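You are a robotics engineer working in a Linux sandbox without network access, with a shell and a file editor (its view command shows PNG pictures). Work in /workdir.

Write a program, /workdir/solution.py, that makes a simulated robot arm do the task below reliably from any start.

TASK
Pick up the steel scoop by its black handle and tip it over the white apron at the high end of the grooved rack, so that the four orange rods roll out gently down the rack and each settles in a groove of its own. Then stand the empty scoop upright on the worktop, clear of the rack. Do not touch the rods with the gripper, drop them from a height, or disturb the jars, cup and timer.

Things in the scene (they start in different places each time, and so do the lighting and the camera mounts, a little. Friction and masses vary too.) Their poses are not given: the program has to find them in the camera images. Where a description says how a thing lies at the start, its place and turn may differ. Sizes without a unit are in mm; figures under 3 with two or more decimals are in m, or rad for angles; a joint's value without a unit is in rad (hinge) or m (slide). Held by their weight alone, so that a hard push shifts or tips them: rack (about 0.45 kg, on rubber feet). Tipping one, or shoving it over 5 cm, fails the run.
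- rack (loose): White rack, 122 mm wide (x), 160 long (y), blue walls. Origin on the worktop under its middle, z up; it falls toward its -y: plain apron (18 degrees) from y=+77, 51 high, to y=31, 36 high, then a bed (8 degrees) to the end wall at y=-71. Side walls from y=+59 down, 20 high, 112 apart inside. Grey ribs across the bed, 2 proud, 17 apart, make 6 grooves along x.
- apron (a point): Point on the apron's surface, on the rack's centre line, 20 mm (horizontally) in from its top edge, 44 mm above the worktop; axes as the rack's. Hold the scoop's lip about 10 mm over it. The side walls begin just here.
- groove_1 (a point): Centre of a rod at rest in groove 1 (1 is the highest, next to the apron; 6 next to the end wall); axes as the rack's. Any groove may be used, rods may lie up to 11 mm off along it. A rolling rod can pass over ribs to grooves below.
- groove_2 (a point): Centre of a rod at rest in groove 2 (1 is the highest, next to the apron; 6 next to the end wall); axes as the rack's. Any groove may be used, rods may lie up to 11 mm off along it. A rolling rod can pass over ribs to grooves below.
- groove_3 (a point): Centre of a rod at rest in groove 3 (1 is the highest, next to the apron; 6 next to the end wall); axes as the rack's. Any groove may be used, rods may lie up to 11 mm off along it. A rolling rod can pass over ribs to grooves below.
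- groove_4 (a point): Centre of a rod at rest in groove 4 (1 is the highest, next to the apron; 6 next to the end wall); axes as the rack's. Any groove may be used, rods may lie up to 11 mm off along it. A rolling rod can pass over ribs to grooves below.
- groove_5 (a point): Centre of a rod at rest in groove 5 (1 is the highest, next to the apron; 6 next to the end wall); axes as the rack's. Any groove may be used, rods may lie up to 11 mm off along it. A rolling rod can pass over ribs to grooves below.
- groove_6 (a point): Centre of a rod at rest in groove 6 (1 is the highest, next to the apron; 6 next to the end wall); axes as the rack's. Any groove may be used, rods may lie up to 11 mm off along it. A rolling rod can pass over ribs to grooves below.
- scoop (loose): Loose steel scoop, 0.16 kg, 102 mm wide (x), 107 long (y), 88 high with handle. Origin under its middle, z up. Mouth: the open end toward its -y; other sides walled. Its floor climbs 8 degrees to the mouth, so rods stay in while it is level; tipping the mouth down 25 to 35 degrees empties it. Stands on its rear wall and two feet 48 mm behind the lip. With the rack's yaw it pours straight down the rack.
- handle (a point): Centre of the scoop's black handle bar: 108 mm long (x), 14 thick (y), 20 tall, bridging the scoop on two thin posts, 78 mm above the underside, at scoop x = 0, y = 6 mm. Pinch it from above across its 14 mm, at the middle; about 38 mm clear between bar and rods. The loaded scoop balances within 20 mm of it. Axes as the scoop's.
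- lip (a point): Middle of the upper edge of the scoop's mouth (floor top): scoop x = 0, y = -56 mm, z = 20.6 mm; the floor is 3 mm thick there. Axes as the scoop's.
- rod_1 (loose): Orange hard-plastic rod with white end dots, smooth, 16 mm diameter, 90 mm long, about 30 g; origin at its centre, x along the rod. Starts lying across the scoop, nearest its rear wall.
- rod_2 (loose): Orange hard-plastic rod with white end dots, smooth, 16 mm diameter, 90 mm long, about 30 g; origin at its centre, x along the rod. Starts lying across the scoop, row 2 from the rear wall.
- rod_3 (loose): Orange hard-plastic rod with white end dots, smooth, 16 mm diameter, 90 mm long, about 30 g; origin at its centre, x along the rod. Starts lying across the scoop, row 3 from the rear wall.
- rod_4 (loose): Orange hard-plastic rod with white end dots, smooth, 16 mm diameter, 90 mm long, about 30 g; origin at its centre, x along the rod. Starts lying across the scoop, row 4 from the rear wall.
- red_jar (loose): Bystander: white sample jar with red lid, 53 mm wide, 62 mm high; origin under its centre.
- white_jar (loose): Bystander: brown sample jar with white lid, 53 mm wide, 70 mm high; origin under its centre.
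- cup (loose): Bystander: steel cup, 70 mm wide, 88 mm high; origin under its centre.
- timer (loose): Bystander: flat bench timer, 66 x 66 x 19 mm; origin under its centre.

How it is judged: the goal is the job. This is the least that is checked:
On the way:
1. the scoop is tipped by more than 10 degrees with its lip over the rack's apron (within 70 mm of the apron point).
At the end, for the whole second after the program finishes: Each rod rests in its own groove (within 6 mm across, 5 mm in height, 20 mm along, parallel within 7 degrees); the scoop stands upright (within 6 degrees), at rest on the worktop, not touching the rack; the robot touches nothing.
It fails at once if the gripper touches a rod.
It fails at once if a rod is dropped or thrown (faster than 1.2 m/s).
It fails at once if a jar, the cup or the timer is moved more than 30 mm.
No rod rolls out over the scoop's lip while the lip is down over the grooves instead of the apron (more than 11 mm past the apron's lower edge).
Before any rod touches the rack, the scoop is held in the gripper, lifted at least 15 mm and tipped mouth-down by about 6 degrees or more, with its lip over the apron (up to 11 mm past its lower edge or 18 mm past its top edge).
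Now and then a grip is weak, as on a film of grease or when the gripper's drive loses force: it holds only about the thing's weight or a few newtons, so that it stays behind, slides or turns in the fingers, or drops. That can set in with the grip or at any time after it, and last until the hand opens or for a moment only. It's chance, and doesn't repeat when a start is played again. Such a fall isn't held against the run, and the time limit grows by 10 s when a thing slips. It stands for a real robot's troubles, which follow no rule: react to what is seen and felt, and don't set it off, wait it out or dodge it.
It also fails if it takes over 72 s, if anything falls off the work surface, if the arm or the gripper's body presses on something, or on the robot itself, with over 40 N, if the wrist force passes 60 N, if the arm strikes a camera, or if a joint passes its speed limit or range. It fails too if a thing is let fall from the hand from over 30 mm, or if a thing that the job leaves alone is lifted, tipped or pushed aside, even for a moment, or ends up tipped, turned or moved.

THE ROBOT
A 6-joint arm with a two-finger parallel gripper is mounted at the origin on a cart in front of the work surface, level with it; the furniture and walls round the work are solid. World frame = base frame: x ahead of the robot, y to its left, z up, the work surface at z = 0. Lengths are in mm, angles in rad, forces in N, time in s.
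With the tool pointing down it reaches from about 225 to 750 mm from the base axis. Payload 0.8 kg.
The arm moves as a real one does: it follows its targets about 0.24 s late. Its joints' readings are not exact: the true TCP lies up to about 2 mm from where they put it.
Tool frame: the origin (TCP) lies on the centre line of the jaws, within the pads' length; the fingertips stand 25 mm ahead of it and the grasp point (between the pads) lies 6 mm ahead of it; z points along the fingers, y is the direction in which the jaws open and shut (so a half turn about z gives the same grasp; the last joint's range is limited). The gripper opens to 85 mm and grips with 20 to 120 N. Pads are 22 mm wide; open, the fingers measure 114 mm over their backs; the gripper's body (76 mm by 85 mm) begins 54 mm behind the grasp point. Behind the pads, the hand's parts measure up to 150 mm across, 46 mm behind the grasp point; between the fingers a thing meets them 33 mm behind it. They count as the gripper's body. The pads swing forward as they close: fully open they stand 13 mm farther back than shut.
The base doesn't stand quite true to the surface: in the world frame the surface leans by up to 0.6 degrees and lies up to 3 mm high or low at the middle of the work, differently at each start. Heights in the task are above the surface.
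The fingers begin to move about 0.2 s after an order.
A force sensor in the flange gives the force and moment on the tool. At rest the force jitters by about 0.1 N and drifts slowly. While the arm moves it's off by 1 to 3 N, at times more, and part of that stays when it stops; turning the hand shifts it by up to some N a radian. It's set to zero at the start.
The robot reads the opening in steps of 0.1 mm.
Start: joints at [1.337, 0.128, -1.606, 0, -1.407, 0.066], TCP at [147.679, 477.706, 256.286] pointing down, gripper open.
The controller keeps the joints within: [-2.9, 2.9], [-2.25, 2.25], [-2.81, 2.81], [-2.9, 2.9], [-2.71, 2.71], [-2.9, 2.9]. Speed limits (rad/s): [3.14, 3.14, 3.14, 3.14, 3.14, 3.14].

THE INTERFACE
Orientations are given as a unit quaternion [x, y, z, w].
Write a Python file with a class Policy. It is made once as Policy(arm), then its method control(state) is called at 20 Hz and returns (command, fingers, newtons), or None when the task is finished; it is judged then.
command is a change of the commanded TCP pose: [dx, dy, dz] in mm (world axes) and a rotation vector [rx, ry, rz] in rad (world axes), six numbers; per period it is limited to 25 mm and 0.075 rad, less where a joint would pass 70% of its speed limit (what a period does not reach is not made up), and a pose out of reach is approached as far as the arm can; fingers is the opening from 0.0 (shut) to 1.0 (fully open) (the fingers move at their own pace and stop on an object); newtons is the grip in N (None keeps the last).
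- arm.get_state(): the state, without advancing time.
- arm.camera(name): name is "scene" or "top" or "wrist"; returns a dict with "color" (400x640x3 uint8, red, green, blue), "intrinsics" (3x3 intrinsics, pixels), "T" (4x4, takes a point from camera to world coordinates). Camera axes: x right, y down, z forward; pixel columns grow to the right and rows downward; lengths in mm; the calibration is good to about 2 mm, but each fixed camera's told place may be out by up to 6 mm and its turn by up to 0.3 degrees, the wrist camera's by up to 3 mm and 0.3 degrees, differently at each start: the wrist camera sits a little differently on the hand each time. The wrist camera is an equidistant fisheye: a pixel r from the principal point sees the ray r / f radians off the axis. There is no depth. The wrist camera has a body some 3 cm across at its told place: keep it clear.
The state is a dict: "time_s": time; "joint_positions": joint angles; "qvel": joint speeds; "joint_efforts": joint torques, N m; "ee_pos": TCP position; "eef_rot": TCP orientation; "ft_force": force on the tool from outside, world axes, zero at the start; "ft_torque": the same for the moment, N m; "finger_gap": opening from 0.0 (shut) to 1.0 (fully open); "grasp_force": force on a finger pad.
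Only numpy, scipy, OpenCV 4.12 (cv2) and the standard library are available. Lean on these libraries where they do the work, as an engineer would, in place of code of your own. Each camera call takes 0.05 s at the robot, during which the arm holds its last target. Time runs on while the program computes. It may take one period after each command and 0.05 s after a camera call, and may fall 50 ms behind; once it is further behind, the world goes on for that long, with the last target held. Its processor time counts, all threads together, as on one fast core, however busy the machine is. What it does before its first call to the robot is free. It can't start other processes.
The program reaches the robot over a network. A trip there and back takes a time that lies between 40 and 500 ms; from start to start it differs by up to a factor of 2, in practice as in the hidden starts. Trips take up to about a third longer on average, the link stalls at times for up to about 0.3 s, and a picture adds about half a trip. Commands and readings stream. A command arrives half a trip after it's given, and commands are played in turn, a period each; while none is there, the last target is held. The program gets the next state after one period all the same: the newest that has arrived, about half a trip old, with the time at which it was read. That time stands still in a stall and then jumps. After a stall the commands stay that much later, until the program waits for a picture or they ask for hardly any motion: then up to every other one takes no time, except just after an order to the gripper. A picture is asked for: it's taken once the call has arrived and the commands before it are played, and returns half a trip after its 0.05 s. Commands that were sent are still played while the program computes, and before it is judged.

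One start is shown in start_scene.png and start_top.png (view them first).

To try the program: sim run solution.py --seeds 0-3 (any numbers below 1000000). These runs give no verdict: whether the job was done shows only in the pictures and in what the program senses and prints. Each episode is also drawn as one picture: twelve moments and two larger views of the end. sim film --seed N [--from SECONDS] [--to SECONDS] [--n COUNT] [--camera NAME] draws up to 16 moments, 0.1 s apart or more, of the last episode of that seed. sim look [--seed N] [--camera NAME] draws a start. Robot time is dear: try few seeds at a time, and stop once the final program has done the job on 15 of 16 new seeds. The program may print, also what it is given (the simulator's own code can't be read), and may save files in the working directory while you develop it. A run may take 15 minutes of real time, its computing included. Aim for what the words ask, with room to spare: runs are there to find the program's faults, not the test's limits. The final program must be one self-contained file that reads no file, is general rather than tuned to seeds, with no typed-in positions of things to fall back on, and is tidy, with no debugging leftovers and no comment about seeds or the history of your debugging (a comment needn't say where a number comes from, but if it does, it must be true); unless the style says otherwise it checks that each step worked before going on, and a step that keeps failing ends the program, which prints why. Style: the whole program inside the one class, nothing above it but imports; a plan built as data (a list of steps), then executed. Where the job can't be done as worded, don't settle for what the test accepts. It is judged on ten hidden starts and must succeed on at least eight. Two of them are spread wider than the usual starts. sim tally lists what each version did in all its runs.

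View /workdir/start_scene.png

View /workdir/start_top.png

```bash
cd /workdir; ls -la; sim --help; sim run --help; sim film --help; sim look --help; nproc; python3 -V
```

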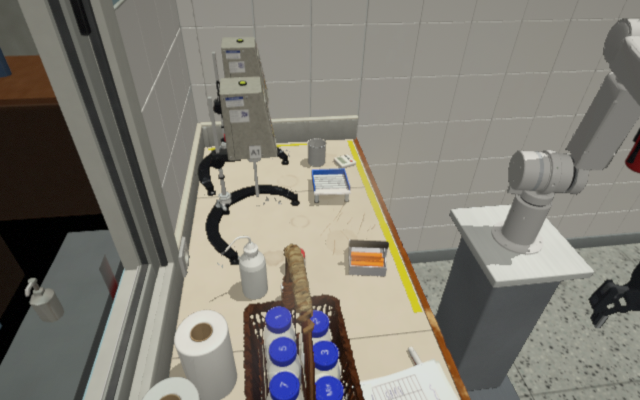

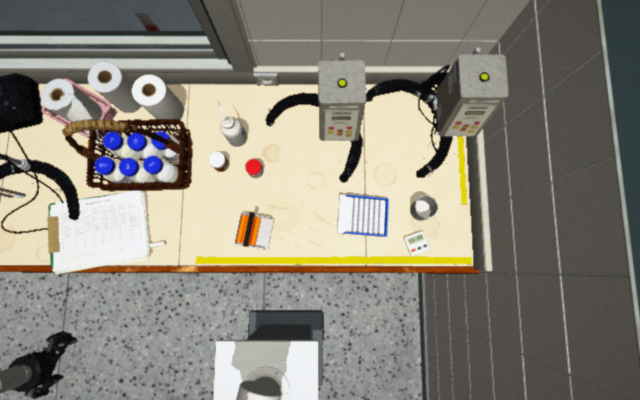

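```text
total 716
drwxr-xr-x  3 agent agent   4096 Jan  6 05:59 .
drwxr-xr-x 23 root  root    4096 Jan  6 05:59 ..
drwxr-xr-x  2 agent agent   4096 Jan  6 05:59 pics
-rw-r--r--  1 agent agent 304032 Jan  1  1970 start_scene.png
-rw-r--r--  1 agent agent 411369 Jan  1  1970 start_top.png
usage: sim [-h] {run,look,film,tally} ...

positional arguments:
  {run,look,film,tally}

options:
  -h, --help            show this help message and exit
usage: sim run [-h] [--seeds SEEDS] [--film] program

positional arguments:
  program

options:
  -h, --help     show this help message and exit
  --seeds SEEDS
  --film
usage: sim film [-h] [--seed SEED] [--from START] [--to STOP] [--n N]
                [--camera CAMERA]

options:
  -h, --help       show this help message and exit
  --seed SEED
  --from START
  --to STOP
  --n N
  --camera CAMERA
usage: sim look [-h] [--seed SEED] [--camera CAMERA]

options:
  -h, --help       show this help message and exit
  --seed SEED
  --camera CAMERA
4
Python 3.13.15
```

```bash
cd /workdir; for s in 1 2 3 4 5 6; do sim look --seed $s --camera top; done; sim look --seed 1 --camera wrist; sim look --seed 1; ls pics; sim tally; python3 -c "import matplotlib, PIL"
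```

```text
picture: /workdir/pics/look_1.png
picture: /workdir/pics/look_2.png
picture: /workdir/pics/look_3.png
picture: /workdir/pics/look_4.png
picture: /workdir/pics/look_5.png
picture: /workdir/pics/look_6.png
picture: /workdir/pics/look_7.png
picture: /workdir/pics/look_8.png
look_1.png
look_2.png
look_3.png
look_4.png
look_5.png
look_6.png
look_7.png
look_8.png
no runs yet
Traceback (most recent call last):
  File "<string>", line 1, in <module>
    import matplotlib, PIL
ModuleNotFoundError: No module named 'matplotlib'
```

```bash
cd /workdir; python3 -c "
import cv2,numpy as np
ims=[cv2.imread(f'pics/look_{i}.png') for i in range(1,9)]
print([i.shape for i in ims])
cv2.imwrite('m.png',np.vstack([np.hstack(ims[i:i+2]) for i in (0,2,4,6)]))"
```

View /workdir/m.png

```text
[(400, 640, 3), (400, 640, 3), (400, 640, 3), (400, 640, 3), (400, 640, 3), (400, 640, 3), (400, 640, 3), (400, 640, 3)]
```

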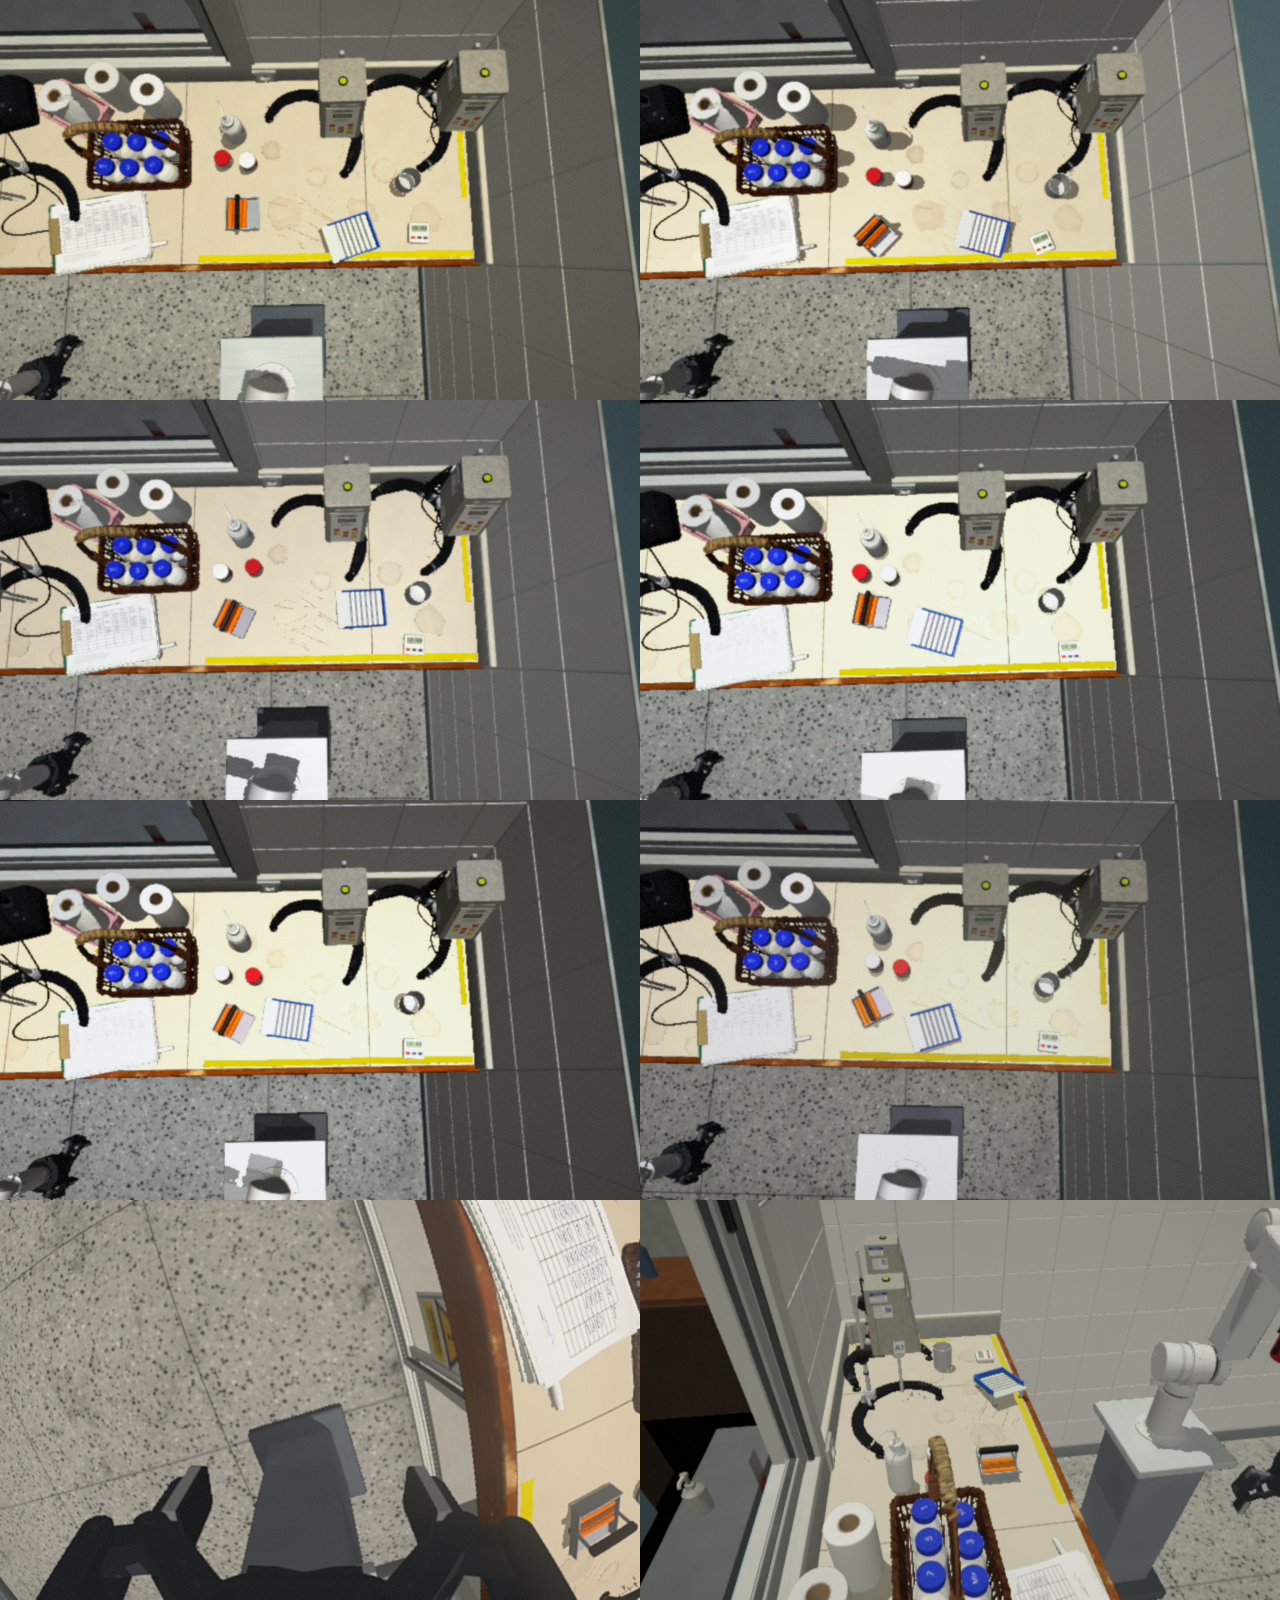

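```bash
cd /workdir; mkdir -p d; cat > probe.py <<'E'
import numpy as np, pickle, time
class Policy:
    def __init__(s, arm):
        s.arm=arm; s.n=0
        np.set_printoptions(precision=3,suppress=True)
    def control(s, st):
        s.n+=1
        if s.n==1:
            print(st)
            d={}
            for c in ('top','scene','wrist'):
                d[c]=s.arm.camera(c); print(c,d[c].keys(),d[c]['intrinsics'],d[c]['T'],s.arm.get_state()['time_s'])
            pickle.dump((st,d),open('d/p_%d.pkl'%time.time(),'wb'))
        print(st['time_s'],st['ee_pos'],st['finger_gap'])
        if s.n>30: return None
        return ([5 if s.n<10 else 0,0,0,0,0,0],0.5,None)
E
sim run probe.py --seeds 0
```

```text
seed 0: ran (3.32 s)
  peaks (forces smoothed over 0.04 s; joint_speed as a share of its limit): {'wrist_N': 0.38, 'joint_speed': 0.06}
  printed:
    {'time_s': 0.0, 'joint_positions': array([ 1.337,  0.129, -1.606,  0.   , -1.407,  0.066]), 'qvel': array([ 0.001, -0.   , -0.002, -0.001, -0.002, -0.   ]), 'joint_efforts': array([ -0.008, -15.74 ,  13.861,  -0.527,  -0.019,   0.002]), 'ee_pos': array([147.64 , 477.712, 256.058]), 'eef_rot': array([ 0.805,  0.594, -0.   ,  0.   ]), 'ft_force': array([0., 0., 0.]), 'ft_torque': array([-0.   , -0.001,  0.   ]), 'grasp_force': 0.0, 'finger_gap': 1.0006440281030444}
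    top dict_keys(['color', 'intrinsics', 'T']) [[421.357   0.    320.453]
     [  0.    421.357 194.507]
     [  0.      0.      1.   ]] [[   0.003   -0.985    0.172  389.515]
     [  -1.      -0.002    0.004 -144.465]
     [  -0.003   -0.172   -0.985 1380.143]
     [   0.       0.       0.       1.   ]] 0.1167
    scene dict_keys(['color', 'intrinsics', 'T']) [[406.147   0.    314.654]
     [  0.    406.147 199.865]
     [  0.      0.      1.   ]] [[ -0.985   0.117  -0.126 742.295]
     [  0.171   0.603  -0.779 822.582]
     [ -0.015  -0.789  -0.614 855.613]
     [  0.      0.      0.      1.   ]] 0.25
    wrist dict_keys(['color', 'intrinsics', 'T']) [[348.264   0.    311.395]
     [  0.    348.264 201.862]
     [  0.      0.      1.   ]] [[  0.956  -0.281  -0.09  171.319]
     [ -0.295  -0.911  -0.289 551.011]
     [ -0.001   0.303  -0.953 373.616]
     [  0.      0.      0.      1.   ]] 0.4417
    0.0 [147.64  477.712 256.058] 1.0006440281030444
    0.4917 [147.641 477.722 256.069] 1.0006440281030444
    0.5417 [147.642 477.72  256.068] 1.0006440281030444
    0.6 [147.652 477.738 256.092] 1.0006440281030444
    0.65 [148.169 477.8   256.302] 1.0006440281030444
    0.7 [149.685 477.905 256.526] 1.0006440281030444
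    0.75 [152.228 478.041 256.653] 0.9468969555035129
    0.8 [155.598 478.125 256.646] 0.8710187353629977
    0.85 [159.544 478.088 256.567] 0.7903981264637002
    0.8917 [163.147 478.038 256.484] 0.7192622950819672
    0.95 [168.502 477.992 256.388] 0.6196721311475409
    0.9917 [172.461 477.964 256.34 ] 0.5453747072599531
    1.0417 [177.279 477.928 256.3  ] 0.501112412177986
    1.0917 [181.735 477.903 256.261] 0.49953161592505857
    1.1417 [185.269 477.857 256.208] 0.49953161592505857
    1.2 [188.121 477.767 256.159] 0.49953161592505857
    1.25 [189.681 477.702 256.157] 0.49953161592505857
    1.3 [190.674 477.673 256.187] 0.49953161592505857
    1.3417 [191.206 477.675 256.226] 0.49953161592505857
    1.4 [191.667 477.697 256.28 ] 0.49953161592505857
    1.45 [191.903 477.722 256.312] 0.49953161592505857
    1.4917 [192.038 477.74  256.328] 0.49953161592505857
    1.55 [192.167 477.757 256.333] 0.49953161592505857
    1.6 [192.249 477.764 256.33 ] 0.49953161592505857
    1.6417 [192.309 477.765 256.324] 0.49953161592505857
    1.7 [192.376 477.763 256.316] 0.49953161592505857
    1.7417 [192.421 477.759 256.308] 0.49953161592505857
    1.7917 [192.464 477.753 256.302] 0.49953161592505857
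    1.85 [192.51  477.745 256.297] 0.49953161592505857
    1.8917 [192.537 477.741 256.293] 0.49953161592505857
    1.95 [192.567 477.733 256.289] 0.49953161592505857
seed 0 drawn, picture: /workdir/pics/film_1_0.png
1 run
```

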